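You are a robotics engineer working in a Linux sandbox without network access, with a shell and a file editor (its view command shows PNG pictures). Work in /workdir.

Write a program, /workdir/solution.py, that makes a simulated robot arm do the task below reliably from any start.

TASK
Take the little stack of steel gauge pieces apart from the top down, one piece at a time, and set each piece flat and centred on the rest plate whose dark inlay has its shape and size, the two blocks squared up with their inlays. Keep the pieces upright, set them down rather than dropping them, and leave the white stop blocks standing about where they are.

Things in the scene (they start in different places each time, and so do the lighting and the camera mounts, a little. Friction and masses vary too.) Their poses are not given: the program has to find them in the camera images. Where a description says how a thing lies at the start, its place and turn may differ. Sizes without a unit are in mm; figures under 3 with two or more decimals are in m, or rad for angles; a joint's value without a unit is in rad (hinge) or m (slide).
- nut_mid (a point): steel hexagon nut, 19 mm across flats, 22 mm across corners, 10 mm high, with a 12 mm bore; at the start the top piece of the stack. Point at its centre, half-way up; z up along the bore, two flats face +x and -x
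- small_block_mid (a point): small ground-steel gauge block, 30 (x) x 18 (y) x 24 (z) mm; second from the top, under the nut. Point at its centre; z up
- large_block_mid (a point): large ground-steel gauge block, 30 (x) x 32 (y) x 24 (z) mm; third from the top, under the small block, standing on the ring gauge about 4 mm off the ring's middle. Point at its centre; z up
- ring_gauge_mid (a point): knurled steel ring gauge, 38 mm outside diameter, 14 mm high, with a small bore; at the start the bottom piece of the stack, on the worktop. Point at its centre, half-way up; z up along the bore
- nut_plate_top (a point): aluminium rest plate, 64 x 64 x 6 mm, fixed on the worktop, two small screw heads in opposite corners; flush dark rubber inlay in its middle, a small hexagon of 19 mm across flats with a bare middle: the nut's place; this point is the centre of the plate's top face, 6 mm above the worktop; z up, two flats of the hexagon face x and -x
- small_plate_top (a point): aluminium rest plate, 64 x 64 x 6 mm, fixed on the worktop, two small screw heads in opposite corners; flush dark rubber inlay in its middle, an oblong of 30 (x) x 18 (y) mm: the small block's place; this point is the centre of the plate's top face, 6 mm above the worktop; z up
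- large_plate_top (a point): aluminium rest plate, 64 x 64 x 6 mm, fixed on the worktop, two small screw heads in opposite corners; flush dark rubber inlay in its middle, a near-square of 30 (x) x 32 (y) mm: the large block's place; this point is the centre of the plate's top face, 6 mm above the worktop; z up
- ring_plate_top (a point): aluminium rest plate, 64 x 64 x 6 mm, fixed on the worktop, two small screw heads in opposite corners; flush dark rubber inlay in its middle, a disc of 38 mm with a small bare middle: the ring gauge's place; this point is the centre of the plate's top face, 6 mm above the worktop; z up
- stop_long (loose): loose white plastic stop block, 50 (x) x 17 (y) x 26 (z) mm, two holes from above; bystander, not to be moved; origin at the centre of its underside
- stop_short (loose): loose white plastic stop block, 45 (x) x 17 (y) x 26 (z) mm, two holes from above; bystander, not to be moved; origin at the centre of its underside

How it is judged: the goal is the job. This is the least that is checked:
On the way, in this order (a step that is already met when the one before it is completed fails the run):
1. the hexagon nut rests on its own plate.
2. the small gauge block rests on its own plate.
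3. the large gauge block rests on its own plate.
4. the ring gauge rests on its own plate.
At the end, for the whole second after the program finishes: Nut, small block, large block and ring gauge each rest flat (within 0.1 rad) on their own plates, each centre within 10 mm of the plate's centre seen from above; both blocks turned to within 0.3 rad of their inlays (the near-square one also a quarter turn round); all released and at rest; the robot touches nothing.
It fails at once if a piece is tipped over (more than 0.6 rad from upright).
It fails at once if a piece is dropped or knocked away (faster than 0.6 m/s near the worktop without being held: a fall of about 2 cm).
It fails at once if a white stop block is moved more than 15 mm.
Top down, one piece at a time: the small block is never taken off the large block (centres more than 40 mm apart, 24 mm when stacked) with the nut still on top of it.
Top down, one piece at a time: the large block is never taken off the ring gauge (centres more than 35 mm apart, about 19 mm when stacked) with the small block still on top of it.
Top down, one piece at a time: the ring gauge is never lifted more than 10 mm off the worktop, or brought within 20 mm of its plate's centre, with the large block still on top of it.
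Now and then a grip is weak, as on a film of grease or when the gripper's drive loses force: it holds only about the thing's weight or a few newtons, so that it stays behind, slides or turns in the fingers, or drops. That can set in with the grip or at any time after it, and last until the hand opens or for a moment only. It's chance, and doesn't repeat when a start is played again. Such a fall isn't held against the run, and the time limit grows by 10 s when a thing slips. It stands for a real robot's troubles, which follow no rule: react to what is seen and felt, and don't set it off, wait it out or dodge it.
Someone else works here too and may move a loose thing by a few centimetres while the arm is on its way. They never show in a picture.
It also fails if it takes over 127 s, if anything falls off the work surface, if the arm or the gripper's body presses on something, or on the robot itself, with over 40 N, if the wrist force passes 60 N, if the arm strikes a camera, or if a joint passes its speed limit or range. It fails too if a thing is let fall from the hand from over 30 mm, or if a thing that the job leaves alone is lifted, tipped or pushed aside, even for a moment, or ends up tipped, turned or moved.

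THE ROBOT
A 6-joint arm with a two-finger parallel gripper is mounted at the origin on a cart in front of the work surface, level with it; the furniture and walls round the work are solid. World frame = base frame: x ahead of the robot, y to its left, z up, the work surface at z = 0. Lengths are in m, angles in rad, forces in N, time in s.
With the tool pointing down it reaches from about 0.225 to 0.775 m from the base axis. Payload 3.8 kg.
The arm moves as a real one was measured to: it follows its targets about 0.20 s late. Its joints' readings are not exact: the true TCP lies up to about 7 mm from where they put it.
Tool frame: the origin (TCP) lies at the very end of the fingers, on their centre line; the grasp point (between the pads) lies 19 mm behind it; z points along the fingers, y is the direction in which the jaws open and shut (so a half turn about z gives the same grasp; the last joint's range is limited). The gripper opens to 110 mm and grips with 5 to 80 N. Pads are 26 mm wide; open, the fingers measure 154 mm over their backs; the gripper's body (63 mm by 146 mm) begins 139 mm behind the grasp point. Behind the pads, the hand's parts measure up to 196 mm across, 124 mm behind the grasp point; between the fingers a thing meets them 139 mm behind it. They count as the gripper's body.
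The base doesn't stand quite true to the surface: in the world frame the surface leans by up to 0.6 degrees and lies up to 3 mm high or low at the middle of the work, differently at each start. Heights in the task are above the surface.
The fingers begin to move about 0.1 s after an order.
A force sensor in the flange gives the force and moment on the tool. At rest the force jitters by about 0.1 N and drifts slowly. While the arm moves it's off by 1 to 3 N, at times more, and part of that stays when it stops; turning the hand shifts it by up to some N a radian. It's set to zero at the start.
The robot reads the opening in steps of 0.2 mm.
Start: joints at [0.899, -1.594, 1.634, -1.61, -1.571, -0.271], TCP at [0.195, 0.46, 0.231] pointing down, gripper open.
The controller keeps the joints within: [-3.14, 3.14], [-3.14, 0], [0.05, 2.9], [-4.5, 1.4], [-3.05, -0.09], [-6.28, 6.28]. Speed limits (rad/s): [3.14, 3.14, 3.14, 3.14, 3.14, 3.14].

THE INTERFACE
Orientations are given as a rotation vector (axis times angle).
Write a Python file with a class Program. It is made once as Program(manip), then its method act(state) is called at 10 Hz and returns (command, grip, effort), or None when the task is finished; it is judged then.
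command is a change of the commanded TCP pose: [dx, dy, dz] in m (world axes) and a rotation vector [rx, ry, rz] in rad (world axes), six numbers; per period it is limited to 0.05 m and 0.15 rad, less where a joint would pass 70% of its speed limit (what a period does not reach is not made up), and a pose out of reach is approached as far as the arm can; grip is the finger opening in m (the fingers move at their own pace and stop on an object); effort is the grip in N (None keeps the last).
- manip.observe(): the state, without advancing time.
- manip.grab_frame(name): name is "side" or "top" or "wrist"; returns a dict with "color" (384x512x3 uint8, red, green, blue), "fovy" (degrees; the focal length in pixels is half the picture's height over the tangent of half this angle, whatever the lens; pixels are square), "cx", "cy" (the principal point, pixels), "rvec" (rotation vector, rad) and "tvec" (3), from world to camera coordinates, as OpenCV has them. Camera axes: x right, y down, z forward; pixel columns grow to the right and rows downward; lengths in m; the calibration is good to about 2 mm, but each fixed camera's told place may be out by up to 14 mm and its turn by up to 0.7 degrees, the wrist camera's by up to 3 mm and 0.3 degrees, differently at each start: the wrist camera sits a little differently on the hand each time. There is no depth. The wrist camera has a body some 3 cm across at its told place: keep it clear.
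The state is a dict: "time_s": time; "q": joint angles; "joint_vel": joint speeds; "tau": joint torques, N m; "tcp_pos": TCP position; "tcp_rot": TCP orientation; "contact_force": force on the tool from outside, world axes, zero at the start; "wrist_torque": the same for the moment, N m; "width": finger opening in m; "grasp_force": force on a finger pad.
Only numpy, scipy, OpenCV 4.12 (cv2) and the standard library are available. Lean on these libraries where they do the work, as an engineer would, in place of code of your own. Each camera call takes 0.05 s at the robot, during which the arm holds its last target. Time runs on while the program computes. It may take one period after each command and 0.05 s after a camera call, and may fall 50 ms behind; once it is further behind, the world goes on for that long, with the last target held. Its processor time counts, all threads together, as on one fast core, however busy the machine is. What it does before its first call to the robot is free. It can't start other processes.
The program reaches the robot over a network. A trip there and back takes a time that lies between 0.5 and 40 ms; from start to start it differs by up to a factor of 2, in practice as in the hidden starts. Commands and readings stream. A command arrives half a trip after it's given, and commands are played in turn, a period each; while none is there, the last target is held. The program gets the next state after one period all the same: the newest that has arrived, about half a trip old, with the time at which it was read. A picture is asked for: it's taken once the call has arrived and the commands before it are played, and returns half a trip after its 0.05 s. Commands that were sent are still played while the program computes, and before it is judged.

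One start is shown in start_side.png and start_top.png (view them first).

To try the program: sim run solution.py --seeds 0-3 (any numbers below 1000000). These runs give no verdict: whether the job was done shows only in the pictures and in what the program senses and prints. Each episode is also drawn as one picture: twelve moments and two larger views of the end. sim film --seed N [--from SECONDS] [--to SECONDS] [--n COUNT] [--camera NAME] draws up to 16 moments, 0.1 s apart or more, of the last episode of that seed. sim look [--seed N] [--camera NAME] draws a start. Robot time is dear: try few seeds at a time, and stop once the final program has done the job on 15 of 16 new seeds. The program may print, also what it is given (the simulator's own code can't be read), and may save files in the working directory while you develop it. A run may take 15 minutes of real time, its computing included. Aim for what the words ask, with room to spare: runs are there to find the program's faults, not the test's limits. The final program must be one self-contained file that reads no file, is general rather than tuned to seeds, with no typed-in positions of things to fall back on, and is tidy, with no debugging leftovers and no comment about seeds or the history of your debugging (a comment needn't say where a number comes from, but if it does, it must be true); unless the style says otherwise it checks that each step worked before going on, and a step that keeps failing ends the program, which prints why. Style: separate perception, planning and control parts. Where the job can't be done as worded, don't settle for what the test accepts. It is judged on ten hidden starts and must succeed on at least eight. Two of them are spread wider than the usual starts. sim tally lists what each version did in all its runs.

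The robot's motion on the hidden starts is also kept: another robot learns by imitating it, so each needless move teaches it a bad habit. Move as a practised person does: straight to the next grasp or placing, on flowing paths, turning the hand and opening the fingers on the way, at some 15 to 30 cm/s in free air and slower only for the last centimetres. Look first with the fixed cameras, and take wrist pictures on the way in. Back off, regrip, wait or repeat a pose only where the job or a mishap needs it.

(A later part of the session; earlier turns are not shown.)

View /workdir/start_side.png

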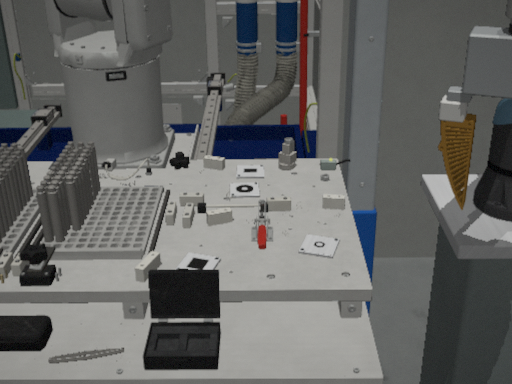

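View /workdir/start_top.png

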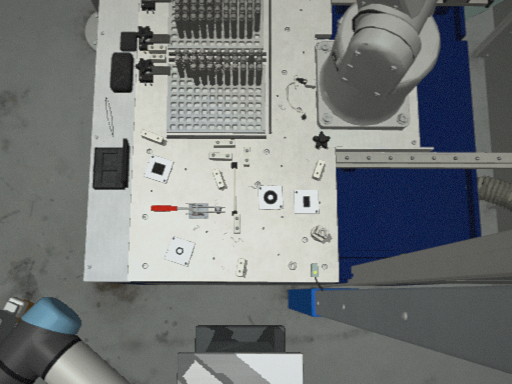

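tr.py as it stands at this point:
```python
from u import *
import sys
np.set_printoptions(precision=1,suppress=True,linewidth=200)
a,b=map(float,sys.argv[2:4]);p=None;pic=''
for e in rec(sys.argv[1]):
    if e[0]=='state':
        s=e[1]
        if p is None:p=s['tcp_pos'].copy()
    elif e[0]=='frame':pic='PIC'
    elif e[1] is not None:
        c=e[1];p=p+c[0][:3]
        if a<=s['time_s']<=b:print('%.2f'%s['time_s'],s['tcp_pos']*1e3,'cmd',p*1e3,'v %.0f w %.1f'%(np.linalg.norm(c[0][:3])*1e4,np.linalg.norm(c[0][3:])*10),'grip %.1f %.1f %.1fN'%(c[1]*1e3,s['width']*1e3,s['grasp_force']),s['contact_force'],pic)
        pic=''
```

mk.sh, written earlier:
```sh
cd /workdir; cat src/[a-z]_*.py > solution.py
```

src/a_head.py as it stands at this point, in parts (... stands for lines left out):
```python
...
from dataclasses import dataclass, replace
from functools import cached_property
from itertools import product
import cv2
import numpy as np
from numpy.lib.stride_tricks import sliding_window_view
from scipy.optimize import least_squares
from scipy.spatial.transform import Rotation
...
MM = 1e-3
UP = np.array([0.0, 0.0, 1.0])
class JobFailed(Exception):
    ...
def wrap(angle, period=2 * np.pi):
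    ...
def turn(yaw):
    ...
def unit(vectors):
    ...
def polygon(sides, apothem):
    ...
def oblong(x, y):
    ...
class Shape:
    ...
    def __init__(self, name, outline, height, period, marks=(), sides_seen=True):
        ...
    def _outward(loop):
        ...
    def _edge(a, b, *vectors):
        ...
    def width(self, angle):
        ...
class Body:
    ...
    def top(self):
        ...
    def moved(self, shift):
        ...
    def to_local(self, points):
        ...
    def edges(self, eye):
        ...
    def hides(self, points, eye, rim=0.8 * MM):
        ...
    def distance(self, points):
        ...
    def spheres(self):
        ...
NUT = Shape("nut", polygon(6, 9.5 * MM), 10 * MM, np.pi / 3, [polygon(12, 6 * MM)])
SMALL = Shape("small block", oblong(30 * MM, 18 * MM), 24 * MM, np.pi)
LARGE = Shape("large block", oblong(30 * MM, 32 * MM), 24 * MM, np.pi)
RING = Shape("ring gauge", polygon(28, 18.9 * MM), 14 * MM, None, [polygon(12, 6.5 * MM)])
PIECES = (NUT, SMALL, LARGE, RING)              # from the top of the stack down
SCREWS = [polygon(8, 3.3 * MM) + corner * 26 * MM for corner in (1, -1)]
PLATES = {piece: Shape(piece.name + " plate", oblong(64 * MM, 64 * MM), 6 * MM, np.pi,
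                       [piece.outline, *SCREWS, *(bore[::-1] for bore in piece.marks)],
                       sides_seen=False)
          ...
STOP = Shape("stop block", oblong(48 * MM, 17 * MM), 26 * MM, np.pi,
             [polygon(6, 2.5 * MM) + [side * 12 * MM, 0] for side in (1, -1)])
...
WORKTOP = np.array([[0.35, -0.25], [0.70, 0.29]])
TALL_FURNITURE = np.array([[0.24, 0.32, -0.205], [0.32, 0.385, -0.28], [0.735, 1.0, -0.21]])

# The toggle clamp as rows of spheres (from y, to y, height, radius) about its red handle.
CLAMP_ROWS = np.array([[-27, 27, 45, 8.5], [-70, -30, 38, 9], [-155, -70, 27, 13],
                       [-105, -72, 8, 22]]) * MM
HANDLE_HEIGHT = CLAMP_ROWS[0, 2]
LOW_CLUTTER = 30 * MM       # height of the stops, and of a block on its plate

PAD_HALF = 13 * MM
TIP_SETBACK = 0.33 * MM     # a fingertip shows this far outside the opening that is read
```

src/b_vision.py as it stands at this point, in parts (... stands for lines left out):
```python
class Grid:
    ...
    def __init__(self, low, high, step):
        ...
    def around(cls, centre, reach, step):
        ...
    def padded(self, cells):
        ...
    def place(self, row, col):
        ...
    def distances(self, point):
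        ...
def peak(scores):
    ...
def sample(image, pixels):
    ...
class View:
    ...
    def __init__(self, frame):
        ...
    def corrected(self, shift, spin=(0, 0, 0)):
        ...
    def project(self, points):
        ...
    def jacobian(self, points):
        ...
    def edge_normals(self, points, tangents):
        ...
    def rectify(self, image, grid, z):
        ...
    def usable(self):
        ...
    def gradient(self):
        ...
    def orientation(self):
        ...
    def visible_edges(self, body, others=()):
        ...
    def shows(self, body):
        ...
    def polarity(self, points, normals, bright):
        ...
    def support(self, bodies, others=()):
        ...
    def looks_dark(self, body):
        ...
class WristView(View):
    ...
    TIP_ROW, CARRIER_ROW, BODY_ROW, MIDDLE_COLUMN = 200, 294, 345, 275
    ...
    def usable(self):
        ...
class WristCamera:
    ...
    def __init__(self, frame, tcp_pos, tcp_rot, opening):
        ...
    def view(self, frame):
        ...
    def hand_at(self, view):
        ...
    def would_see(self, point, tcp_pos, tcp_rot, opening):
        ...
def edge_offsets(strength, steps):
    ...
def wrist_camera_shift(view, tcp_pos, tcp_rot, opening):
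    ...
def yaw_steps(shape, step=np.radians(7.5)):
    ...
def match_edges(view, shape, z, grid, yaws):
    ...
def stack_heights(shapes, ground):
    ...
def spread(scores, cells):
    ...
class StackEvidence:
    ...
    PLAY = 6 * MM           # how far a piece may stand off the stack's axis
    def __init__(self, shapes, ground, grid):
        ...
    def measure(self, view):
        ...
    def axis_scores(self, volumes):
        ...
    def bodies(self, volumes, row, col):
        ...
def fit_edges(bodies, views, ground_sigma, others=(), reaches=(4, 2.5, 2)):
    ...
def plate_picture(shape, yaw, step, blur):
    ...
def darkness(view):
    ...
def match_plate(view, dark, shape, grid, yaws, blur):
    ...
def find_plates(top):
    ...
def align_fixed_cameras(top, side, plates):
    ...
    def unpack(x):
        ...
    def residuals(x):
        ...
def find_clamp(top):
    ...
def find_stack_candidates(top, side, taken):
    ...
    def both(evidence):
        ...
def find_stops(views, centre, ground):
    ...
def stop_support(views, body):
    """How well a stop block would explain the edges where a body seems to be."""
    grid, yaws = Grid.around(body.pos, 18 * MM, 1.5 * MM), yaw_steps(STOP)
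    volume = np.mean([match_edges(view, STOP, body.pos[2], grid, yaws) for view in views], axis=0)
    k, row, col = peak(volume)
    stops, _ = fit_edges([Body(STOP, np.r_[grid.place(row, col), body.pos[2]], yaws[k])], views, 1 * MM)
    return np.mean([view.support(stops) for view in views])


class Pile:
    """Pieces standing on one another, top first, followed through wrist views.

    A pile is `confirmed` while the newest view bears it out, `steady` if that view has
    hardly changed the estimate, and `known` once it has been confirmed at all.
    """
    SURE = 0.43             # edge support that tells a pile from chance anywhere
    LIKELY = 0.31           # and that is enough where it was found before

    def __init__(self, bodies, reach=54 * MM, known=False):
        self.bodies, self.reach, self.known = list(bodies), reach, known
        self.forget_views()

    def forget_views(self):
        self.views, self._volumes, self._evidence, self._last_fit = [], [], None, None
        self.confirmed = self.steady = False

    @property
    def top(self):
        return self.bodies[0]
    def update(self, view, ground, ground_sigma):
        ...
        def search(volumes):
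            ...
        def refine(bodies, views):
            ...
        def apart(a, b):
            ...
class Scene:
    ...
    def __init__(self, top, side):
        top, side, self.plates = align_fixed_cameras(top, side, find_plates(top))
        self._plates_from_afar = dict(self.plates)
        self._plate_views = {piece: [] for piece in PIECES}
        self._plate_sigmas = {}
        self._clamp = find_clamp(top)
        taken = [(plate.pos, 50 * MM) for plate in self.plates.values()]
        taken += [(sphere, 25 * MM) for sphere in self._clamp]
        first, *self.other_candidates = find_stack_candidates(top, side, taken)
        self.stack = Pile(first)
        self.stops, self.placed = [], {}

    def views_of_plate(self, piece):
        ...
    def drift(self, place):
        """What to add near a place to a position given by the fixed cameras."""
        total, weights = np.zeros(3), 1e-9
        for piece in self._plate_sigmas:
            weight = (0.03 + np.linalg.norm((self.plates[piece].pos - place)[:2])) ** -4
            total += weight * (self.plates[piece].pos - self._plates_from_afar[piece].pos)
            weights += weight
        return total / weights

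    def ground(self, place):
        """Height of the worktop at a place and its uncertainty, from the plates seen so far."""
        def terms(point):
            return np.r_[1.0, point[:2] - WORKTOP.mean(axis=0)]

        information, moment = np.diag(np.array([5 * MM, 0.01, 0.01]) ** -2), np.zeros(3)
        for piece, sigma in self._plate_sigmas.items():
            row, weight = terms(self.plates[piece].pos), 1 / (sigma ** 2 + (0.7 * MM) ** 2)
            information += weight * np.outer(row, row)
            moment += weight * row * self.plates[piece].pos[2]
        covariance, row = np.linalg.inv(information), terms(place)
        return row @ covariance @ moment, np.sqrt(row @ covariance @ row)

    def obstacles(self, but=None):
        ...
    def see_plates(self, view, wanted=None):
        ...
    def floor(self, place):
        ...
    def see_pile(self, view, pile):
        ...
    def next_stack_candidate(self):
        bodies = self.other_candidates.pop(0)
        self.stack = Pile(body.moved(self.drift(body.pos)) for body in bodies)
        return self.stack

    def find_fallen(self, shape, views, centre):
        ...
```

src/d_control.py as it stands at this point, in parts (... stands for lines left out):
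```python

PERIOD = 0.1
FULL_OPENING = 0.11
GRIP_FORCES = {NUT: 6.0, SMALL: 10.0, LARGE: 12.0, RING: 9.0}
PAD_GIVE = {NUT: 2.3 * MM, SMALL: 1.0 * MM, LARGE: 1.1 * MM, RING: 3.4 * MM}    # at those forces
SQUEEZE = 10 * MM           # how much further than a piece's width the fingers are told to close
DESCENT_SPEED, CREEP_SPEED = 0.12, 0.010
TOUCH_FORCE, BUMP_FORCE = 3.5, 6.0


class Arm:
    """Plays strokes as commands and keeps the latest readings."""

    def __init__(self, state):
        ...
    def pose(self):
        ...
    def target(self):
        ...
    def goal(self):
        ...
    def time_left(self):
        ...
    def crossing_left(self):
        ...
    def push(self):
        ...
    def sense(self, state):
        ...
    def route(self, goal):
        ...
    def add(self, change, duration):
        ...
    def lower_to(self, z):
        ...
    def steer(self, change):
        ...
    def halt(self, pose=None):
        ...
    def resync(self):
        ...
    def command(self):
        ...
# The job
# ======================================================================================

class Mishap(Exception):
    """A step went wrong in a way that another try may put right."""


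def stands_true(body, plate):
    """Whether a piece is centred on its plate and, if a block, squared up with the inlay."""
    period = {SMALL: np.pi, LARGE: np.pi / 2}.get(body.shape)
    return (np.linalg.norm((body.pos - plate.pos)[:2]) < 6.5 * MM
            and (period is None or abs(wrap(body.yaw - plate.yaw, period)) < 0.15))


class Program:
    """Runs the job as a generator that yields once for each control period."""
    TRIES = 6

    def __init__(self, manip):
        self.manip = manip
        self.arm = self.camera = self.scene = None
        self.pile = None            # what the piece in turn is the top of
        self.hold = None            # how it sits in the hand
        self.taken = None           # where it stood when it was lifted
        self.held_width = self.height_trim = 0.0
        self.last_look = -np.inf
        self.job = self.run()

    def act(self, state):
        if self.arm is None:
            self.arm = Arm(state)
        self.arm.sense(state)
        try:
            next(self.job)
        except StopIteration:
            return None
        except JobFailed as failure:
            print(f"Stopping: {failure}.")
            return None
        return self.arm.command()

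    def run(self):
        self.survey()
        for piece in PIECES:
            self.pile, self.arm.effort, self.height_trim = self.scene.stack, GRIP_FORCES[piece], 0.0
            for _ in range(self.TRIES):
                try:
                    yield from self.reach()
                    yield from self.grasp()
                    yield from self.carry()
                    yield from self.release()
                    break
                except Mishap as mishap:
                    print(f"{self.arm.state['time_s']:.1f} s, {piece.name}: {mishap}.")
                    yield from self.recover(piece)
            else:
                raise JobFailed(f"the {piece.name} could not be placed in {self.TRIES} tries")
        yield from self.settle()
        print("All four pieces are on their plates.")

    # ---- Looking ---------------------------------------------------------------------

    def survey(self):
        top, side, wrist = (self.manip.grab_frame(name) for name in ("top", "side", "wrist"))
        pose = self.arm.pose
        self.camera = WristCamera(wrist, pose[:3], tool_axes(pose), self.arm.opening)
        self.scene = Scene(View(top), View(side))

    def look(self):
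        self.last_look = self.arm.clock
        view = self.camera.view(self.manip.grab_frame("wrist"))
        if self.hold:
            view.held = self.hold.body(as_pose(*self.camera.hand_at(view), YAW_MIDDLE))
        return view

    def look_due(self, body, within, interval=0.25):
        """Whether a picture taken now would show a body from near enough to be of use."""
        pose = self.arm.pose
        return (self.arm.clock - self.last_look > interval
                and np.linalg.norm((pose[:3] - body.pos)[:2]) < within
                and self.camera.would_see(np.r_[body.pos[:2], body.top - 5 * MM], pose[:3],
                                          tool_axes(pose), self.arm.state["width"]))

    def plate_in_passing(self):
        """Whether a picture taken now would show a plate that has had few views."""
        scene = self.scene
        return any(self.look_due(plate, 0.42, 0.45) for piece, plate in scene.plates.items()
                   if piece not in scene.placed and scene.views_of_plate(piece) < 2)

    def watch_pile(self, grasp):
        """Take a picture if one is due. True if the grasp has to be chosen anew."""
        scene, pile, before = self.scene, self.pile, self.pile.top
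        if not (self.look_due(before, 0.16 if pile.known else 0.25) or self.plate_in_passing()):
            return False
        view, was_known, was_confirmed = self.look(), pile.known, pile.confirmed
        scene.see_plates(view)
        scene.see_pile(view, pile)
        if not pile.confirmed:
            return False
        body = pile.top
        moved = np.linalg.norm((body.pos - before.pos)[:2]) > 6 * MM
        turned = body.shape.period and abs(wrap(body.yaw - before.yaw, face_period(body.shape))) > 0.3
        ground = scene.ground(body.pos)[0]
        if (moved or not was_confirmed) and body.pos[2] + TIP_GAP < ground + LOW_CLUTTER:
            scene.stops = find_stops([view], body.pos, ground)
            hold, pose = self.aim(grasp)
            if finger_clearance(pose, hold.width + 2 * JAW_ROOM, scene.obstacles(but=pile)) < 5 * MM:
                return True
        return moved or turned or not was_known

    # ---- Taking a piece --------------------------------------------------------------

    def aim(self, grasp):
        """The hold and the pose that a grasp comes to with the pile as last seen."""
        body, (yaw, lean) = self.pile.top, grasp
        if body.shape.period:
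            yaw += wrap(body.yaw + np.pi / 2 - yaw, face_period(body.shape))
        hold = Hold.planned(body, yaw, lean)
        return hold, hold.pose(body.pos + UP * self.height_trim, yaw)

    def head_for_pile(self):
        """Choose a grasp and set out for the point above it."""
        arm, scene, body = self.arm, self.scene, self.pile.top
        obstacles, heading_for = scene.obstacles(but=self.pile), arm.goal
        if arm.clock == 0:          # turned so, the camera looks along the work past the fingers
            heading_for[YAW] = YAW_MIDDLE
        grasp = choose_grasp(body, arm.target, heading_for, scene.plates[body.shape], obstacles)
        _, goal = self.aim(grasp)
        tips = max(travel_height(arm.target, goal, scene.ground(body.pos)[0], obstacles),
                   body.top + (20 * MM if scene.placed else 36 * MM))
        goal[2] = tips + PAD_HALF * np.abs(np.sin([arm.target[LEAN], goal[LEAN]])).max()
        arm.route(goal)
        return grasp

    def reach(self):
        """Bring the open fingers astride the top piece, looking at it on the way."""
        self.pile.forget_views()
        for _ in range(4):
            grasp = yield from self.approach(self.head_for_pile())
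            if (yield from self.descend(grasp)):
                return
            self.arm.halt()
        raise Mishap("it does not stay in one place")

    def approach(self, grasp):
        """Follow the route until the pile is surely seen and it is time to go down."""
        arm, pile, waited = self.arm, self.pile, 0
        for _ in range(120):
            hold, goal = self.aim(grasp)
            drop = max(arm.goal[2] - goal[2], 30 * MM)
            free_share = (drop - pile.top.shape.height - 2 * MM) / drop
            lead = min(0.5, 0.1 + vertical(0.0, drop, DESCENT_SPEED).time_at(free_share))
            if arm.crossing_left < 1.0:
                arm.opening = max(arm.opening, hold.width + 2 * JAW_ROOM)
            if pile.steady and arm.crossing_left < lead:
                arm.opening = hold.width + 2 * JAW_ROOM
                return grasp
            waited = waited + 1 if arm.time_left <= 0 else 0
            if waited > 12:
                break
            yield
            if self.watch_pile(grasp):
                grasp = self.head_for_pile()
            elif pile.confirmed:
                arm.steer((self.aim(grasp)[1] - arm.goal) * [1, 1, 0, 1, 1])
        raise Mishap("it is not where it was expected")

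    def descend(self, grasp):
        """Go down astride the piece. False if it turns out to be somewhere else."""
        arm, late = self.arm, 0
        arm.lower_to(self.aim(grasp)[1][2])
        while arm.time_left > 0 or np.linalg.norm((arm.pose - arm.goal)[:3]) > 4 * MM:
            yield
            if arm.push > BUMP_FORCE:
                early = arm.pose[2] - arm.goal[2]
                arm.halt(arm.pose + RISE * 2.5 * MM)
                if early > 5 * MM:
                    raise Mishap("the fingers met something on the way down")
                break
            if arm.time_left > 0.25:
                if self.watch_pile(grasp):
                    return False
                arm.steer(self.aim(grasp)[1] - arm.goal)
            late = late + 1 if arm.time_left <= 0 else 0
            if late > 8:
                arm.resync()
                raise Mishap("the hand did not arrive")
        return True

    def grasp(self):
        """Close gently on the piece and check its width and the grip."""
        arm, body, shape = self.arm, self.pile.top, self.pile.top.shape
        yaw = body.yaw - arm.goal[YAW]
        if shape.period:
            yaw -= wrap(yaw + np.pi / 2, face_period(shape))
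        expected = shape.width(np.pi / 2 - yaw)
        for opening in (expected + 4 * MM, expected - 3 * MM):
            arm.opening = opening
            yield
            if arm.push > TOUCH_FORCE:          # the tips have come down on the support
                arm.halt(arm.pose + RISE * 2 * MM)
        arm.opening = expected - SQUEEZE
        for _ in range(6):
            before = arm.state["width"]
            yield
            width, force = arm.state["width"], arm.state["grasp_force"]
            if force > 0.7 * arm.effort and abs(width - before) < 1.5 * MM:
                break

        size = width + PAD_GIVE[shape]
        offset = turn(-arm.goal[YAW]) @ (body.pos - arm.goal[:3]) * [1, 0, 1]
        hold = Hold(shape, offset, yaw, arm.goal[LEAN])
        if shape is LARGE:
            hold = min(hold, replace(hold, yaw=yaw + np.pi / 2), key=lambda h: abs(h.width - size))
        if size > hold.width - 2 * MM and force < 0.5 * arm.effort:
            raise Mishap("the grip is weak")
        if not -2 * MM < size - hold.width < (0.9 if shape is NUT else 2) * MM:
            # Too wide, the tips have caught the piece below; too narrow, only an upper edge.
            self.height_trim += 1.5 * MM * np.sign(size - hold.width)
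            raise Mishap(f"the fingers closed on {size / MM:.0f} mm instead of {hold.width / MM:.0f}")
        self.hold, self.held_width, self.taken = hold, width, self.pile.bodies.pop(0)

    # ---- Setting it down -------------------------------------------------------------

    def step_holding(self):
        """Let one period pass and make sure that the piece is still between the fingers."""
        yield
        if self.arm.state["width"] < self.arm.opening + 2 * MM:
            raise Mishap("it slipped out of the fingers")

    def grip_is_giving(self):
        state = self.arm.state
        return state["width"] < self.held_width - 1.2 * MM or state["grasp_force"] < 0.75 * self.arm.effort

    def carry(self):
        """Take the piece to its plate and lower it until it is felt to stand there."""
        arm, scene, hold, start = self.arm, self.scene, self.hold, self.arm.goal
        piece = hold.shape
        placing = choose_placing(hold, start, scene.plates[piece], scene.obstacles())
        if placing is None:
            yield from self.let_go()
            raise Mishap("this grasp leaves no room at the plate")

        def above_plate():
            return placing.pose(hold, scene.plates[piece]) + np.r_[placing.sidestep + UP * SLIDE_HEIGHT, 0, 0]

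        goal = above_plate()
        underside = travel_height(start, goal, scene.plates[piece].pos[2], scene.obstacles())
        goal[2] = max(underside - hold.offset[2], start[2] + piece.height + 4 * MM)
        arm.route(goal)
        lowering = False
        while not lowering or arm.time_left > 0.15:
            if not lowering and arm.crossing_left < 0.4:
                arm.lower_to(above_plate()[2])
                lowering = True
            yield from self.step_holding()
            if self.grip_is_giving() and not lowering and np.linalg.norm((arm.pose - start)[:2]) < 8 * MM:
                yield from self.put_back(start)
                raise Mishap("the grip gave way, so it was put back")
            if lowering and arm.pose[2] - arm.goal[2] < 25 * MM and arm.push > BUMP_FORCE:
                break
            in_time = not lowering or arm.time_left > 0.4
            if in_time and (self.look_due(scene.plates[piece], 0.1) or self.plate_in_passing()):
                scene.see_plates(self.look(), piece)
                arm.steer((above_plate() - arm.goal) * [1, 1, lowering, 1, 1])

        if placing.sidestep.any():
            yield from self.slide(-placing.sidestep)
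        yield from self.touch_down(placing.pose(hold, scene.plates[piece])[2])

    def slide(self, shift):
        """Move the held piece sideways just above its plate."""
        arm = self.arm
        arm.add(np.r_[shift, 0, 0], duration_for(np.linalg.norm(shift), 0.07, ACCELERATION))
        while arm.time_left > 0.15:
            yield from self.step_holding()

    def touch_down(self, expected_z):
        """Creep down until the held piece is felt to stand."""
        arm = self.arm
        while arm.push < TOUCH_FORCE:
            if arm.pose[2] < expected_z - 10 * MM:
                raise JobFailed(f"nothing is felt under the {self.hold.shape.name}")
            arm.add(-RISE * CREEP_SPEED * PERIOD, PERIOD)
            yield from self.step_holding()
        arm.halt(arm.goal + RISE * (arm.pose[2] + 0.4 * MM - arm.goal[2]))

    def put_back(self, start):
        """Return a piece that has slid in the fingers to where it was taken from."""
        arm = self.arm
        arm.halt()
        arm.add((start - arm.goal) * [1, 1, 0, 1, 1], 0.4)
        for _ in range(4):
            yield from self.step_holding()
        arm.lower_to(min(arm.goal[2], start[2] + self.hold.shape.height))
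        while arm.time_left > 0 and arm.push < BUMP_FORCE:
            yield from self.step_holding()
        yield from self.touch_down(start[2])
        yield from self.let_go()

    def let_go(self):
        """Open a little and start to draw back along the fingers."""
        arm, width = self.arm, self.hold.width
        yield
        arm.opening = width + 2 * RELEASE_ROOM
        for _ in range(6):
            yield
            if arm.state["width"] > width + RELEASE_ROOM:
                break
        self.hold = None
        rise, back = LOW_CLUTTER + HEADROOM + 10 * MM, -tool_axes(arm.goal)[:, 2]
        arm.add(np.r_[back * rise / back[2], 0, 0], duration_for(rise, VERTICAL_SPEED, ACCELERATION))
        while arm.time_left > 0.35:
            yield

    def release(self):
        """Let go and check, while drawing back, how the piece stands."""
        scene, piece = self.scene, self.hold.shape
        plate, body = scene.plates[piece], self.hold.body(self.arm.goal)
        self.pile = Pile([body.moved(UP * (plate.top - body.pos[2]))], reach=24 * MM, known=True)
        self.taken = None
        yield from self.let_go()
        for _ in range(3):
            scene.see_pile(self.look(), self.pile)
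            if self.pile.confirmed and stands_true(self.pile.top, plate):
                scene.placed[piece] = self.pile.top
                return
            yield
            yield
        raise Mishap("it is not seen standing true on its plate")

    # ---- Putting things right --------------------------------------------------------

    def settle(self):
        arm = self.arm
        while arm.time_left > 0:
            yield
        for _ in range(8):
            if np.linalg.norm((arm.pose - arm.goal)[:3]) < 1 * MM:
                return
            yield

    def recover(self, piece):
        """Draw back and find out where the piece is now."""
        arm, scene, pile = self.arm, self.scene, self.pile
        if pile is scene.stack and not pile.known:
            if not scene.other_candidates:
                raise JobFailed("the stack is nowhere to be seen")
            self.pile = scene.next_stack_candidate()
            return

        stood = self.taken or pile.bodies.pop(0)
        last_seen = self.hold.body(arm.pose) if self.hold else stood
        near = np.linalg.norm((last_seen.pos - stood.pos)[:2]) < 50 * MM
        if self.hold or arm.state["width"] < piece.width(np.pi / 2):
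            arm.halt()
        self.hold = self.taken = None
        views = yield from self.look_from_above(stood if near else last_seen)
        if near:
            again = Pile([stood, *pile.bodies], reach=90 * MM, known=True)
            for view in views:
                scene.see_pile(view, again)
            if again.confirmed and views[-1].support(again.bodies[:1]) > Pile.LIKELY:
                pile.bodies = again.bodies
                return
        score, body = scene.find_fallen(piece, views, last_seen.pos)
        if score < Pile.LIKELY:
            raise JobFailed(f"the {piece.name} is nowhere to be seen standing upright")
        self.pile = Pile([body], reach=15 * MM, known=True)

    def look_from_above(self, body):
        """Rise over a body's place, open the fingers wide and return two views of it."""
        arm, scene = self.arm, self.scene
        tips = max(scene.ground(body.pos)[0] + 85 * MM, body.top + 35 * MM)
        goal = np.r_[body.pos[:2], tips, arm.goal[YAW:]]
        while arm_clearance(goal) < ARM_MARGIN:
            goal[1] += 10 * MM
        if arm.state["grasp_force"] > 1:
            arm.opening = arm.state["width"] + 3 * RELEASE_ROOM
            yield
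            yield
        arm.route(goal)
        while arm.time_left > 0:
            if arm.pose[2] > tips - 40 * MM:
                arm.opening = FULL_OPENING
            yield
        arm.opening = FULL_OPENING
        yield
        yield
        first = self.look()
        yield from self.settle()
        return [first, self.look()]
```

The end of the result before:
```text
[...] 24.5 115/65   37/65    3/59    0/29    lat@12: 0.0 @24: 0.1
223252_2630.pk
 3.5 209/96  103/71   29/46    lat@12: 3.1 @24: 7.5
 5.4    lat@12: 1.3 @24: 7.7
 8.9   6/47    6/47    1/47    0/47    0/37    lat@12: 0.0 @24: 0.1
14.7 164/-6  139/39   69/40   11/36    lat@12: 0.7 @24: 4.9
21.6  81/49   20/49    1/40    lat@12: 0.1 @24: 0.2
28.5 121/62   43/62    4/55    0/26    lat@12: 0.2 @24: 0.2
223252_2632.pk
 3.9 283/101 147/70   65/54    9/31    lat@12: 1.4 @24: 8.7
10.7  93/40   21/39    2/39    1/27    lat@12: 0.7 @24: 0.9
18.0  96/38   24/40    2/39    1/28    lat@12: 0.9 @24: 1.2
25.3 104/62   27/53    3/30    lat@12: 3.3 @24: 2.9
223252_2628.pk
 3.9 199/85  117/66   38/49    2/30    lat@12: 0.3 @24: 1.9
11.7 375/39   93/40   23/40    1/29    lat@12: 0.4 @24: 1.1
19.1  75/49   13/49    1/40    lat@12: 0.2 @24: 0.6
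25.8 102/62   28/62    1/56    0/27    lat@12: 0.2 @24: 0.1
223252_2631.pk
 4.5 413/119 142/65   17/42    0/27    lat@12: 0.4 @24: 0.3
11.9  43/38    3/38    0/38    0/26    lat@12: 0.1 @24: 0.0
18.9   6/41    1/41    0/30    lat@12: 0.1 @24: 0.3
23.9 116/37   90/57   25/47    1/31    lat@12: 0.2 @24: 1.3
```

```bash
cd /workdir; python3 tr.py _2688 1.4 3.8; python3 tr.py _2630 1.6 9
```

```text
1.42 [264.4 357.5 195.7] cmd [306.5 291.3 172.7] v 281 w 0.6 grip 110.4 110.4 0.0N [ 1.1 -0.5 -1.7] 
1.52 [279.2 335.1 187.9] cmd [321.4 268.8 164.9] v 281 w 0.6 grip 110.4 110.4 0.0N [ 1.6  1.2 -1.4] 
1.62 [294.  312.7 180. ] cmd [336.3 246.2 157.1] v 281 w 0.6 grip 110.4 110.4 0.0N [-0.7  0.4 -0.6] 
1.72 [308.9 290.2 172.2] cmd [351.1 223.7 149.3] v 281 w 0.6 grip 110.4 110.4 0.0N [ 1.9 -0.1 -1.1] 
1.82 [323.7 267.7 164.4] cmd [366.  201.1 141.6] v 281 w 0.6 grip 110.4 110.4 0.0N [ 0.1 -1.9 -1.9] PIC
1.97 [343.3 237.4 153.9] cmd [380.8 178.6 133.8] v 281 w 0.6 grip 110.4 110.4 0.0N [2.5 0.3 0.1] 
2.07 [355.3 219.2 147.6] cmd [395.7 156.  126. ] v 281 w 0.6 grip 110.4 110.4 0.0N [2.2 1.  0. ] 
2.17 [368.9 198.9 140.6] cmd [409.1 133.7 117.9] v 273 w 0.6 grip 35.0 110.4 0.0N [-0.   0.6 -0.5] PIC
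2.33 [388.5 168.5 130.1] cmd [416.7 111.5 107.6] v 256 w 0.8 grip 35.0 110.4 0.0N [ 0.2 -0.2 -0. ] 
2.42 [399.1 151.1 123.8] cmd [418.4  93.8  94.7] v 219 w 0.8 grip 35.0 84.5 0.0N [-0.4 -1.  -0.5] 
2.52 [408.8 131.4 115.6] cmd [418.   85.6  81.6] v 155 w 0.4 grip 35.0 46.6 0.0N [ 1.1 -1.  -0.5] 
2.62 [414.7 112.2 105.1] cmd [417.9  84.6  71.5] v 102 w 0.0 grip 35.0 36.5 0.0N [ 2.7 -1.5 -1.2] 
2.73 [417.2  97.9  93.2] cmd [417.9  84.6  66.2] v 53 w 0.0 grip 35.0 35.2 0.0N [ 2.5 -1.9 -1.1] 
2.83 [417.8  90.1  82. ] cmd [417.9  84.6  65.1] v 11 w 0.0 grip 35.0 35.0 0.0N [ 1.9 -1.8 -0.9] 
2.92 [417.9  86.7  73.5] cmd [417.9  84.6  65.1] v 0 w 0.0 grip 35.0 35.0 0.0N [ 1.  -1.  -0.6] 
3.02 [417.8  85.4  68.7] cmd [417.9  84.6  65.1] v 0 w 0.0 grip 23.0 35.0 0.0N [ 2.3 -1.1 -1. ] 
3.12 [417.9  84.9  66.5] cmd [417.9  84.6  65.1] v 0 w 0.0 grip 16.0 35.0 0.0N [ 1.4 -0.7 -0.6] 
3.23 [417.9  84.7  65.6] cmd [417.9  84.6  65.1] v 0 w 0.0 grip 9.0 24.9 0.0N [ 1.2 -0.2 -0.5] 
3.33 [418.   84.7  65.4] cmd [417.9  84.6  65.1] v 0 w 0.0 grip 9.0 17.2 5.0N [1.1 0.5 0.9] 
3.42 [418.   84.7  65.3] cmd [417.9  84.6  67.9] v 28 w 0.0 grip 9.0 16.9 6.5N [0.3 0.5 1.9] 
3.52 [418.   84.7  65.4] cmd [417.9  84.6  76.5] v 86 w 0.0 grip 9.0 16.9 6.4N [ 1.  -0.   0.7] PIC
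3.67 [417.8  84.6  67.2] cmd [418.3  84.9  79.1] v 26 w 0.0 grip 9.0 16.9 6.0N [ 1.5 -0.3 -1.3] 
3.77 [417.9  84.6  71.2] cmd [422.2  87.8  79.1] v 49 w 0.0 grip 9.0 16.9 6.0N [ 0.9 -0.1 -0.5] 
1.62 [296.1 314.2 181. ] cmd [339.3 248.3 161.4] v 274 w 0.4 grip 110.4 110.4 0.0N [2.3 3.7 0.4] PIC
1.78 [316.8 283.1 170.5] cmd [354.4 226.  156.5] v 273 w 0.4 grip 110.4 110.4 0.0N [1.  2.4 0.7] 
1.88 [328.6 265.7 165.8] cmd [369.4 203.9 148.9] v 278 w 0.4 grip 110.4 110.4 0.0N [-0.7  2.1  1.2] 
1.98 [342.3 245.8 160.9] cmd [384.3 181.8 141.3] v 277 w 0.4 grip 110.4 110.4 0.0N [ 2.2  0.6 -0.1] 
2.08 [356.8 224.6 155. ] cmd [399.1 159.8 133.7] v 276 w 0.4 grip 110.4 110.4 0.0N [3.3 2.1 1.2] PIC
2.23 [376.4 195.2 145.5] cmd [413.  139.1 125.7] v 262 w 0.4 grip 35.0 110.4 0.0N [3.  1.6 0.7] 
2.33 [388.3 177.5 139.6] cmd [423.8 123.  115.4] v 220 w 0.3 grip 35.0 110.4 0.0N [ 2.1  2.2 -0.1] 
2.43 [401.3 158.4 132.6] cmd [430.2 113.4 102.4] v 173 w 0.2 grip 35.0 84.5 0.0N [1.  3.4 0.5] PIC
2.58 [417.2 134.1 120.7] cmd [432.6 109.9  89.4] v 137 w 0.1 grip 35.0 39.2 0.0N [2.6 3.7 2. ] 
2.68 [424.3 123.4 111.7] cmd [432.8 109.5  79.6] v 97 w 0.0 grip 35.0 35.4 0.0N [3.4 3.  1.1] 
2.78 [429.  116.  100.5] cmd [432.8 109.5  75. ] v 47 w 0.0 grip 35.0 35.0 0.0N [3.6 3.1 0.9] 
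2.88 [431.3 112.2  89.7] cmd [432.8 109.5  74.2] v 8 w 0.0 grip 35.0 35.0 0.0N [3.  2.9 0. ] 
2.98 [432.2 110.5  81.8] cmd [432.8 109.5  74.2] v 0 w 0.0 grip 35.0 35.0 0.0N [ 3.8  4.  -0.3] 
3.08 [432.6 109.9  77.4] cmd [432.8 109.5  74.2] v 0 w 0.0 grip 23.0 35.0 0.0N [ 3.6  3.4 -0. ] 
3.18 [432.7 109.7  75.4] cmd [432.8 109.5  74.2] v 0 w 0.0 grip 16.0 35.0 0.0N [3.4 3.8 0.4] 
3.28 [432.8 109.6  74.7] cmd [432.8 109.5  74.2] v 0 w 0.0 grip 9.0 24.9 0.0N [3.3 3.3 0.2] 
3.38 [432.8 109.6  74.4] cmd [432.8 109.5  74.2] v 0 w 0.0 grip 9.0 17.2 1.7N [3.5 3.5 0.7] 
3.48 [432.9 109.6  74.4] cmd [432.8 109.5  77. ] v 28 w 0.0 grip 9.0 16.5 6.0N [3.1 3.5 2. ] 
3.58 [432.8 109.5  74.4] cmd [432.8 109.5  77. ] v 0 w 0.0 grip 9.0 18.0 0.7N [3.9 3.4 0.4] 
3.68 [432.8 109.5  75.4] cmd [432.8 109.5  77. ] v 0 w 0.0 grip 9.0 18.0 0.6N [4.  3.5 0.5] 
3.78 [432.8 109.5  76.3] cmd [432.8 109.5  77. ] v 0 w 0.0 grip 9.0 17.6 0.6N [3.8 3.9 0.2] 
3.88 [432.9 109.6  76.8] cmd [432.8 109.5  77. ] v 0 w 0.0 grip 9.0 17.2 0.6N [ 3.2  3.6 -0.2] 
3.98 [432.8 109.5  76.9] cmd [432.8 109.5  77. ] v 0 w 0.0 grip 9.0 17.2 0.6N [3.5 3.3 0.4] 
4.08 [432.9 109.5  77. ] cmd [432.8 109.5  77. ] v 0 w 0.0 grip 9.0 16.9 0.6N [3.4 3.6 0. ] 
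4.18 [432.8 109.6  77. ] cmd [432.8 109.5  76. ] v 10 w 0.0 grip 9.0 16.9 0.6N [3.5 3.7 0.2] 
4.28 [432.8 109.6  77. ] cmd [432.8 109.5  75. ] v 10 w 0.0 grip 9.0 16.9 0.6N [3.3 3.6 0.2] 
4.38 [432.9 109.6  76.6] cmd [432.8 109.5  74. ] v 10 w 0.0 grip 9.0 17.4 0.6N [3.6 3.2 0.1] 
4.48 [432.8 109.5  75.8] cmd [432.8 109.5  73. ] v 10 w 0.0 grip 9.0 17.8 0.6N [3.5 3.1 0.4] 
4.58 [432.9 109.5  74.9] cmd [432.8 109.5  72. ] v 10 w 0.0 grip 9.0 18.0 0.6N [3.2 3.6 0.8] 
4.68 [432.9 109.6  74. ] cmd [432.8 109.5  71. ] v 10 w 0.0 grip 9.0 18.3 0.6N [2.7 4.3 0.2] 
4.78 [432.8 109.5  73. ] cmd [432.8 109.5  70. ] v 10 w 0.0 grip 9.0 18.5 0.6N [2.8 3.8 0.1] 
4.88 [432.8 109.6  72. ] cmd [432.8 109.5  69. ] v 10 w 0.0 grip 9.0 18.5 0.6N [3.5 3.9 0.2] 
4.98 [432.8 109.5  71. ] cmd [432.8 109.5  68. ] v 10 w 0.0 grip 9.0 18.5 0.6N [3.2 3.7 0.3] 
5.08 [432.9 109.5  70. ] cmd [432.8 109.5  67. ] v 10 w 0.0 grip 9.0 18.7 0.6N [3.2 3.5 0.6] 
5.18 [432.9 109.5  69. ] cmd [432.8 109.5  66. ] v 10 w 0.0 grip 9.0 18.7 0.7N [3.4 4.1 1.3] 
5.28 [432.9 109.5  68. ] cmd [432.8 109.5  65. ] v 10 w 0.0 grip 9.0 18.9 1.1N [2.9 4.  2.4] 
5.38 [433.  109.5  67.2] cmd [432.8 109.5  67.6] v 26 w 0.0 grip 9.0 16.9 6.8N [2.7 3.8 8.2] 
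5.48 [433.2 109.5  66.7] cmd [432.8 109.5  67.6] v 0 w 0.0 grip 26.0 16.9 7.4N [ 1.4  4.4 12.9] 
5.58 [433.1 109.5  67. ] cmd [432.8 109.5  67.6] v 0 w 0.0 grip 26.0 16.9 6.9N [1.9 3.8 8.2] 
5.68 [433.  109.6  67.4] cmd [433.  109.7  68.7] v 11 w 0.0 grip 26.0 24.6 1.0N [2.9 3.4 1.9] 
5.78 [432.9 109.6  67.6] cmd [434.2 110.4  75.4] v 68 w 0.0 grip 26.0 25.7 0.6N [3.6 4.6 1.5] 
5.88 [432.9 109.7  68.3] cmd [436.7 111.8  88.7] v 136 w 0.0 grip 26.0 26.0 0.3N [3.2 4.5 1. ] 
5.98 [433.5 110.   71.8] cmd [439.6 113.5 104.3] v 160 w 0.0 grip 26.0 26.0 0.0N [2.6 4.8 0. ] 
6.08 [435.  110.9  79.9] cmd [441.6 114.7 116.2] v 121 w 0.0 grip 110.0 26.0 0.0N [ 3.4  3.9 -0.8] 
6.18 [437.4 112.2  91.8] cmd [440.3 113.9 121.1] v 52 w 0.0 grip 110.0 26.0 0.0N [4.1 4.8 0.3] 
6.28 [439.8 113.4 104.1] cmd [438.2 112.7 121.6] v 25 w 0.0 grip 110.0 51.9 0.0N [4.4 4.4 1.1] 
6.38 [440.5 113.8 113.3] cmd [438.  112.6 121.6] v 2 w 0.0 grip 110.0 92.0 0.0N [4.  3.3 0.9] 
6.48 [439.6 113.4 118.2] cmd [438.  112.6 121.6] v 0 w 0.0 grip 110.0 107.8 0.0N [3.7 3.6 0.6] 
6.58 [438.7 113.  120.3] cmd [438.  112.6 121.6] v 0 w 0.0 grip 110.0 109.8 0.0N [3.4 3.8 0.4] 
6.68 [438.3 112.8 121.2] cmd [437.3 111.7 121.6] v 12 w 0.1 grip 110.0 110.0 0.0N [ 2.9  3.  -0.5] PIC
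6.96 [438.  112.6 121.6] cmd [435.2 108.7 121.6] v 36 w 0.3 grip 110.0 110.0 0.0N [ 2.7  3.6 -0.6] 
7.06 [437.7 112.1 121.6] cmd [434.5 107.8 121.6] v 12 w 0.1 grip 110.0 110.0 0.0N [4.1 3.2 0.2] 
7.16 [436.6 110.6 121.6] cmd [434.4 107.8 121.6] v 1 w 0.1 grip 110.0 110.0 0.0N [ 3.4  4.1 -0. ] PIC
7.31 [435.1 108.7 121.6] cmd [434.3 108.  121.6] v 2 w 0.2 grip 110.0 110.0 0.0N [3.4 3.6 0.4] 
7.41 [434.7 108.2 121.7] cmd [434.1 108.2 121.6] v 2 w 0.2 grip 110.0 110.0 0.0N [3.1 3.5 0.5] 
7.51 [434.5 108.1 121.6] cmd [434.  108.2 121. ] v 6 w 0.1 grip 35.0 110.0 0.0N [3.4 3.9 1.2] PIC
7.66 [434.3 108.1 121.6] cmd [434.  108.2 117.2] v 38 w 0.0 grip 35.0 110.0 0.0N [3.7 3.6 0.7] 
7.76 [434.2 108.1 121.2] cmd [434.  108.2 108.8] v 84 w 0.0 grip 35.0 84.0 0.0N [3.8 3.8 1.4] 
7.86 [434.2 108.2 119.2] cmd [434.1 108.2  97.4] v 114 w 0.0 grip 35.0 46.4 0.0N [2.6 4.5 0.8] PIC
8.02 [434.2 108.2 111.9] cmd [434.1 108.2  86.2] v 112 w 0.0 grip 35.0 35.4 0.0N [3.7 3.4 0.8] 
8.12 [434.3 108.2 104.9] cmd [434.2 108.2  78.3] v 79 w 0.0 grip 35.0 35.0 0.0N [2.5 3.2 0.8] 
8.22 [434.3 108.2  95.6] cmd [434.2 108.2  74.9] v 34 w 0.0 grip 35.0 35.0 0.0N [ 3.4  3.7 -0.2] 
8.32 [434.2 108.2  86.8] cmd [434.2 108.2  74.4] v 5 w 0.0 grip 35.0 35.0 0.0N [3.8 4.1 0.4] 
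8.42 [434.1 108.2  80.3] cmd [434.2 108.2  74.4] v 0 w 0.0 grip 35.0 35.0 0.0N [ 3.9  3.7 -0.2] 
8.52 [434.2 108.2  76.9] cmd [434.2 108.2  74.4] v 0 w 0.0 grip 23.0 35.0 0.0N [3.3 3.9 0. ] 
8.62 [434.1 108.2  75.3] cmd [434.2 108.2  74.4] v 0 w 0.0 grip 16.0 35.0 0.0N [3.4 3.6 0.3] 
8.72 [434.2 108.2  74.8] cmd [434.2 108.2  74.4] v 0 w 0.0 grip 9.0 24.9 0.0N [3.5 3.1 0.6] 
8.82 [434.2 108.2  74.6] cmd [434.2 108.2  74.4] v 0 w 0.0 grip 9.0 17.2 1.6N [3.5 2.6 0.9] 
8.92 [434.2 108.2  74.5] cmd [434.2 108.2  74.4] v 0 w 0.0 grip 9.0 14.7 6.0N [3.  3.2 1. ]
```

```bash
cd /workdir; cat > ed.py <<'E'
def sub(f,*pairs):
    s=open(f).read()
    for a,b in pairs:
        assert s.count(a)==1,(s.count(a),a)
        s=s.replace(a,b)
    open(f,'w').write(s)
E
cat > e1.py <<'E'
from ed import sub
sub('src/a_head.py',
('''PAD_HALF = 13 * MM
''','''# As the arm reads it, the worktop lies on average this high at its middle and rises
# outwards: (height, slope in x, slope in y), and how much that varies between starts.
USUAL_GROUND = np.array([5.5 * MM, 0.011, 0.0])
GROUND_SPREAD = np.array([3 * MM, 0.008, 0.008])

PAD_HALF = 13 * MM
'''))
sub('src/b_vision.py',
('''        information, moment = np.diag(np.array([5 * MM, 0.01, 0.01]) ** -2), np.zeros(3)
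''','''        information, moment = np.diag(GROUND_SPREAD ** -2), USUAL_GROUND * GROUND_SPREAD ** -2
'''),
('''        total, weights = np.zeros(3), 1e-9
''','''        total, weights = UP * self.ground(place)[0], 1.0
'''),
('''        first, *self.other_candidates = find_stack_candidates(top, side, taken)
        self.stack = Pile(first)
''','''        self.stack_candidates = find_stack_candidates(top, side, taken)
        self.stack = self.next_stack_candidate()
'''),
('''        bodies = self.other_candidates.pop(0)
        self.stack = Pile(body.moved(self.drift(body.pos)) for body in bodies)
        return self.stack
''','''        if not self.stack_candidates:
            raise JobFailed("the stack is nowhere to be seen")
        return Pile(body.moved(self.drift(body.pos)) for body in self.stack_candidates.pop(0))
'''),
('''    def __init__(self, bodies, reach=54 * MM, known=False):
        self.bodies, self.reach, self.known = list(bodies), reach, known
        self.forget_views()

    def forget_views(self):
        self.views,''','''    REACH = 54 * MM         # how far from its expected place it is looked for

    def __init__(self, bodies, reach=REACH, known=False):
        self.bodies, self.known = list(bodies), known
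        self._forget_views(reach)

    def take_top(self):
        self._forget_views(self.REACH)
        return self.bodies.pop(0)

    def put_on_top(self, body, reach=REACH):
        self._forget_views(reach)
        self.bodies.insert(0, body)

    def _forget_views(self, reach):
        self.reach = reach
        self.views,'''),
('''where it was found before

''','''where it was found before
'''))
sub('src/d_control.py',
('''def stands_true(''','''class WeakGrip(Mishap):
    """The grip gave way with the piece still in its place between the fingers."""


def stands_true('''),
('''            self.pile, self.arm.effort, self.height_trim = self.scene.stack, GRIP_FORCES[piece], 0.0
            for _ in range(self.TRIES):
                try:
                    yield from self.reach()
                    yield from self.grasp()
                    yield from self.carry()
                    yield from self.release()
                    break
                except Mishap as mishap:
                    print(f"{self.arm.state['time_s']:.1f} s, {piece.name}: {mishap}.")
                    yield from self.recover(piece)
            else:
                raise JobFailed(f"the {piece.name} could not be placed in {self.TRIES} tries")
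        yield from self.settle()
        print("All four pieces are on their plates.")
''','''            yield from self.transfer(piece)
        yield from self.settle()
        print("All four pieces are on their plates.")

    def transfer(self, piece):
        """Move the top piece of the stack to its plate, trying again after a mishap."""
        self.pile, self.arm.effort, self.height_trim = self.scene.stack, GRIP_FORCES[piece], 0.0
        astride = False
        for _ in range(self.TRIES):
            try:
                yield from self.loosen() if astride else self.reach()
                yield from self.grasp()
                yield from self.carry()
                yield from self.release()
                return
            except Mishap as mishap:
                print(f"{self.arm.state['time_s']:.1f} s, {piece.name}: {mishap}.")
                astride = isinstance(mishap, WeakGrip) and not astride
                if not astride:
                    yield from self.recover(piece)
        raise JobFailed(f"the {piece.name} could not be placed in {self.TRIES} tries")
'''),
('''        self.pile.forget_views()
''',''),
('''                arm.opening = hold.width + 2 * JAW_ROOM
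                return grasp''','''                return grasp'''),
('''        arm, late = self.arm, 0
        arm.lower_to(self.aim(grasp)[1][2])
        while arm.time_left > 0 or np.linalg.norm((arm.pose - arm.goal)[:3]) > 4 * MM:
            yield
''','''        arm, late, (hold, goal) = self.arm, 0, self.aim(grasp)
        arm.lower_to(goal[2])
        while arm.time_left > 0 or np.linalg.norm((arm.pose - arm.goal)[:3]) > 4 * MM:
            if arm.target[2] < NARROWING_HEIGHT or arm.time_left < 0.3:
                arm.opening = hold.width + 2 * JAW_ROOM
            yield
'''),
('''TOUCH_FORCE, BUMP''','''NARROWING_HEIGHT = 90 * MM  # above it, wide-open fingers stay so, out of the camera's way
TOUCH_FORCE, BUMP'''),
('''raise Mishap("the grip is weak")''','''raise WeakGrip("the grip is weak")'''),
('if not -2 * MM < size','if not -3 * MM < size'),
('hold, width, self.pile.bodies.pop(0)','hold, width, self.pile.take_top()'),
('''                yield from self.put_back(start)
                raise Mishap("the grip gave way, so it was put back")
''','''                yield from self.put_back(start)
                raise WeakGrip("the grip gave way, so it was put back")
'''),
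('''        yield from self.touch_down(placing.pose(hold, scene.plates[piece])[2])
''','''        if not (yield from self.touch_down(placing.pose(hold, scene.plates[piece])[2] - 10 * MM)):
            raise JobFailed(f"nothing is felt under the {piece.name}")
'''),
('''    def touch_down(self, expected_z):
        """Creep down until the held piece is felt to stand."""
        arm = self.arm
        while arm.push < TOUCH_FORCE:
            if arm.pose[2] < expected_z - 10 * MM:
                raise JobFailed(f"nothing is felt under the {self.hold.shape.name}")
            arm.add(-RISE * CREEP_SPEED * PERIOD, PERIOD)
            yield from self.step_holding()
        arm.halt(arm.goal + RISE * (arm.pose[2] + 0.4 * MM - arm.goal[2]))
''','''    def touch_down(self, lowest):
        """Creep down until the held piece is felt to stand. False if it is not by `lowest`."""
        arm = self.arm
        while arm.push < TOUCH_FORCE:
            if arm.pose[2] < lowest + 0.5 * MM:
                return False
            arm.add(RISE * max(-CREEP_SPEED * PERIOD, lowest - arm.goal[2]), PERIOD)
            yield from self.step_holding()
        arm.halt(arm.goal + RISE * (arm.pose[2] + 0.4 * MM - arm.goal[2]))
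        return True
'''),
('''        arm.halt()
        arm.add((start - arm.goal) * [1, 1, 0, 1, 1], 0.4)
        for _ in range(4):
            yield from self.step_holding()
        arm.lower_to(min(arm.goal[2], start[2] + self.hold.shape.height))
        while arm.time_left > 0 and arm.push < BUMP_FORCE:
            yield from self.step_holding()
        yield from self.touch_down(start[2])
        yield from self.let_go()
''','''        arm.halt()
        aside = (start - arm.goal) * [1, 1, 0, 1, 1]
        if np.linalg.norm(aside[:2]) > 0.3 * MM:
            arm.add(aside, 0.4)
        while arm.time_left > 0:
            yield from self.step_holding()
        arm.lower_to(min(arm.goal[2], start[2] + 8 * MM))
        while arm.time_left > 0 and arm.push < BUMP_FORCE:
            yield from self.step_holding()
        yield from self.touch_down(start[2])
'''),
('''    def recover(self, piece):''','''    def loosen(self):
        """Open the fingers where they are, ready to take the piece afresh."""
        arm = self.arm
        arm.opening = arm.state["width"] + 2 * JAW_ROOM
        for _ in range(3):
            yield
        if self.hold:
            arm.lower_to(self.taken.pos[2] - self.hold.offset[2])
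            self.pile.put_on_top(self.taken)
            self.hold = self.taken = None
            yield from self.settle()

    def recover(self, piece):'''),
('''            if not scene.other_candidates:
                raise JobFailed("the stack is nowhere to be seen")
            self.pile = scene.next_stack_candidate()
''','''            self.pile = scene.stack = scene.next_stack_candidate()
'''),
('self.taken or pile.bodies.pop(0)','self.taken or pile.take_top()'),
('''            again = Pile([stood, *pile.bodies], reach=90 * MM, known=True)
            for view in views:
                scene.see_pile(view, again)
            if again.confirmed and views[-1].support(again.bodies[:1]) > Pile.LIKELY:
                pile.bodies = again.bodies
                return
''','''            pile.put_on_top(stood, reach=90 * MM)
            for view in views:
                scene.see_pile(view, pile)
            if pile.confirmed and views[-1].support(pile.bodies[:1]) > Pile.LIKELY:
                return
            pile.take_top()
'''))
E
python3 e1.py && sh mk.sh && grep -n "other_candidates\|forget_views" *.py src/*
```

```text
e1.py:18:('''        first, *self.other_candidates = find_stack_candidates(top, side, taken)
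e1.py:23:('''        bodies = self.other_candidates.pop(0)
e1.py:32:        self.forget_views()
e1.py:34:    def forget_views(self):
e1.py:39:        self._forget_views(reach)
e1.py:42:        self._forget_views(self.REACH)
e1.py:46:        self._forget_views(reach)
e1.py:49:    def _forget_views(self, reach):
e1.py:99:('''        self.pile.forget_views()
e1.py:181:('''            if not scene.other_candidates:
solution.py:691:        self._forget_views(reach)
solution.py:694:        self._forget_views(self.REACH)
solution.py:698:        self._forget_views(reach)
solution.py:701:    def _forget_views(self, reach):
src/b_vision.py:505:        self._forget_views(reach)
src/b_vision.py:508:        self._forget_views(self.REACH)
src/b_vision.py:512:        self._forget_views(reach)
src/b_vision.py:515:    def _forget_views(self, reach):
```

```bash
cd /workdir; cat > e2.py <<'E'
from ed import sub
sub('src/d_control.py',
('''                    yield from self.recover(piece)
''','''                    yield from self.recover(piece)
                    if self.note_if_placed():
                        return
'''),
('''            if self.pile.confirmed and stands_true(self.pile.top, plate):
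                scene.placed[piece] = self.pile.top
                return
''','''            if self.pile.confirmed and self.note_if_placed():
                return
'''),
('''    # ---- Putting things right''','''    def note_if_placed(self):
        body = self.pile.top
        if stands_true(body, self.scene.plates[body.shape]):
            self.scene.placed[body.shape] = body
        return body.shape in self.scene.placed

    # ---- Putting things right'''),
('''        if arm.state["grasp_force"] > 1:
''','''        if arm.state["width"] > arm.opening + 2 * MM:           # still closed on something
'''))
E
python3 e2.py; sh mk.sh
cat > dev2.py <<'E'
exec(open('/workdir/dev.py').read())
_D=Program
class Program(_D):
    done=None
    def survey(s):
        super().survey();s.done=set();s.top=View(s.rec.m.grab_frame('top'))
    def reach(s):
        sh=s.pile.top.shape
        if sh in (SMALL,RING) and ('mv',sh) not in s.done:
            s.done.add(('mv',sh));a=np.random.default_rng().uniform(0,6.3);d=.035*np.array([np.cos(a),np.sin(a),0])
            s.pile.bodies=[b.moved(d) for b in s.pile.bodies];print(s.t(),'belief shifted',(d*1e3).round())
        yield from super().reach()
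    def carry(s):
        h=s.hold;p=h.shape;sc=s.scene
        if p in s.done or p is RING:
            yield from super().carry();return
        s.done.add(p)
        g=Grid(*WORKTOP,2*MM);im=s.top.rectify(np.hypot(s.top.gradient[...,0],s.top.gradient[...,1]),g,0.)
        busy=cv2.dilate(cv2.blur(im,(3,3)),cv2.getStructuringElement(2,(35,35)))
        for b in [*sc.plates.values(),*sc.placed.values(),s.taken]: busy[g.distances(b.pos)<.075]=999
        busy[g.distances((.5,.05))>.16]=999
        xy=g.place(*peak(-busy));pl=np.r_[xy,0];pl[:2]+=sc.drift(pl)[:2];pl[2]=sc.ground(pl)[0]-.006
        real=sc.plates[p];sc.plates[p]=Body(real.shape,pl,real.yaw+.5);sc.see_plates=lambda *a:None
        try: yield from super().carry()
        finally: sc.plates[p]=real;del sc.see_plates
        yield from s.let_go()
        s.arm.add(np.array([.03,.03,0.02,0,0]),.6);yield from s.settle()
        s.arm.opening=.009;yield;yield;yield
        s.hold=h;print(s.t(),'left at',(pl*1e3).round(),'busy',busy.min());raise Mishap('emulated drop')
E
sim run dev2.py --seeds 36-38 | grep -v drawn
```

```text
seed 36: stopped at 4.89 s: the program stopped with an error, or used up its computing time (4.89 s, 0.33 s of it while the program computed)
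  peaks (forces smoothed over 0.04 s; joint_speed as a share of its limit): {'wrist_N': 1.39, 'joint_speed': 0.23}
  printed:
    Traceback (most recent call last):
      File "<string>", line 13, in act
      File "<string>", line 1332, in act
      File "<string>", line 1343, in run
      File "<string>", line 1354, in transfer
      File "<string>", line 19, in grasp
    IndexError: list index out of range
    /workdir/r/223655_3070.pk
       z plane 7.0+-0.7 free 4.9
seed 37: stopped at 4.29 s: the program stopped with an error, or used up its computing time (4.29 s, 0.33 s of it while the program computed)
  peaks (forces smoothed over 0.04 s; joint_speed as a share of its limit): {'wrist_N': 1.24, 'joint_speed': 0.4}
  printed:
    Traceback (most recent call last):
      File "<string>", line 13, in act
      File "<string>", line 1332, in act
      File "<string>", line 1343, in run
      File "<string>", line 1354, in transfer
      File "<string>", line 19, in grasp
    IndexError: list index out of range
    /workdir/r/223655_3071.pk
       z plane 3.9+-1.7 free 2.9
seed 38: stopped at 3.52 s: the program stopped with an error, or used up its computing time (3.52 s, 0.36 s of it while the program computed)
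  peaks (forces smoothed over 0.04 s; joint_speed as a share of its limit): {'wrist_N': 1.53, 'joint_speed': 0.2}
  printed:
    Traceback (most recent call last):
      File "<string>", line 13, in act
      File "<string>", line 1332, in act
      File "<string>", line 1343, in run
      File "<string>", line 1354, in transfer
      File "<string>", line 19, in grasp
    IndexError: list index out of range
    /workdir/r/223655_3073.pk
       z plane 4.5+-3.2 free 2.2
3 run
```

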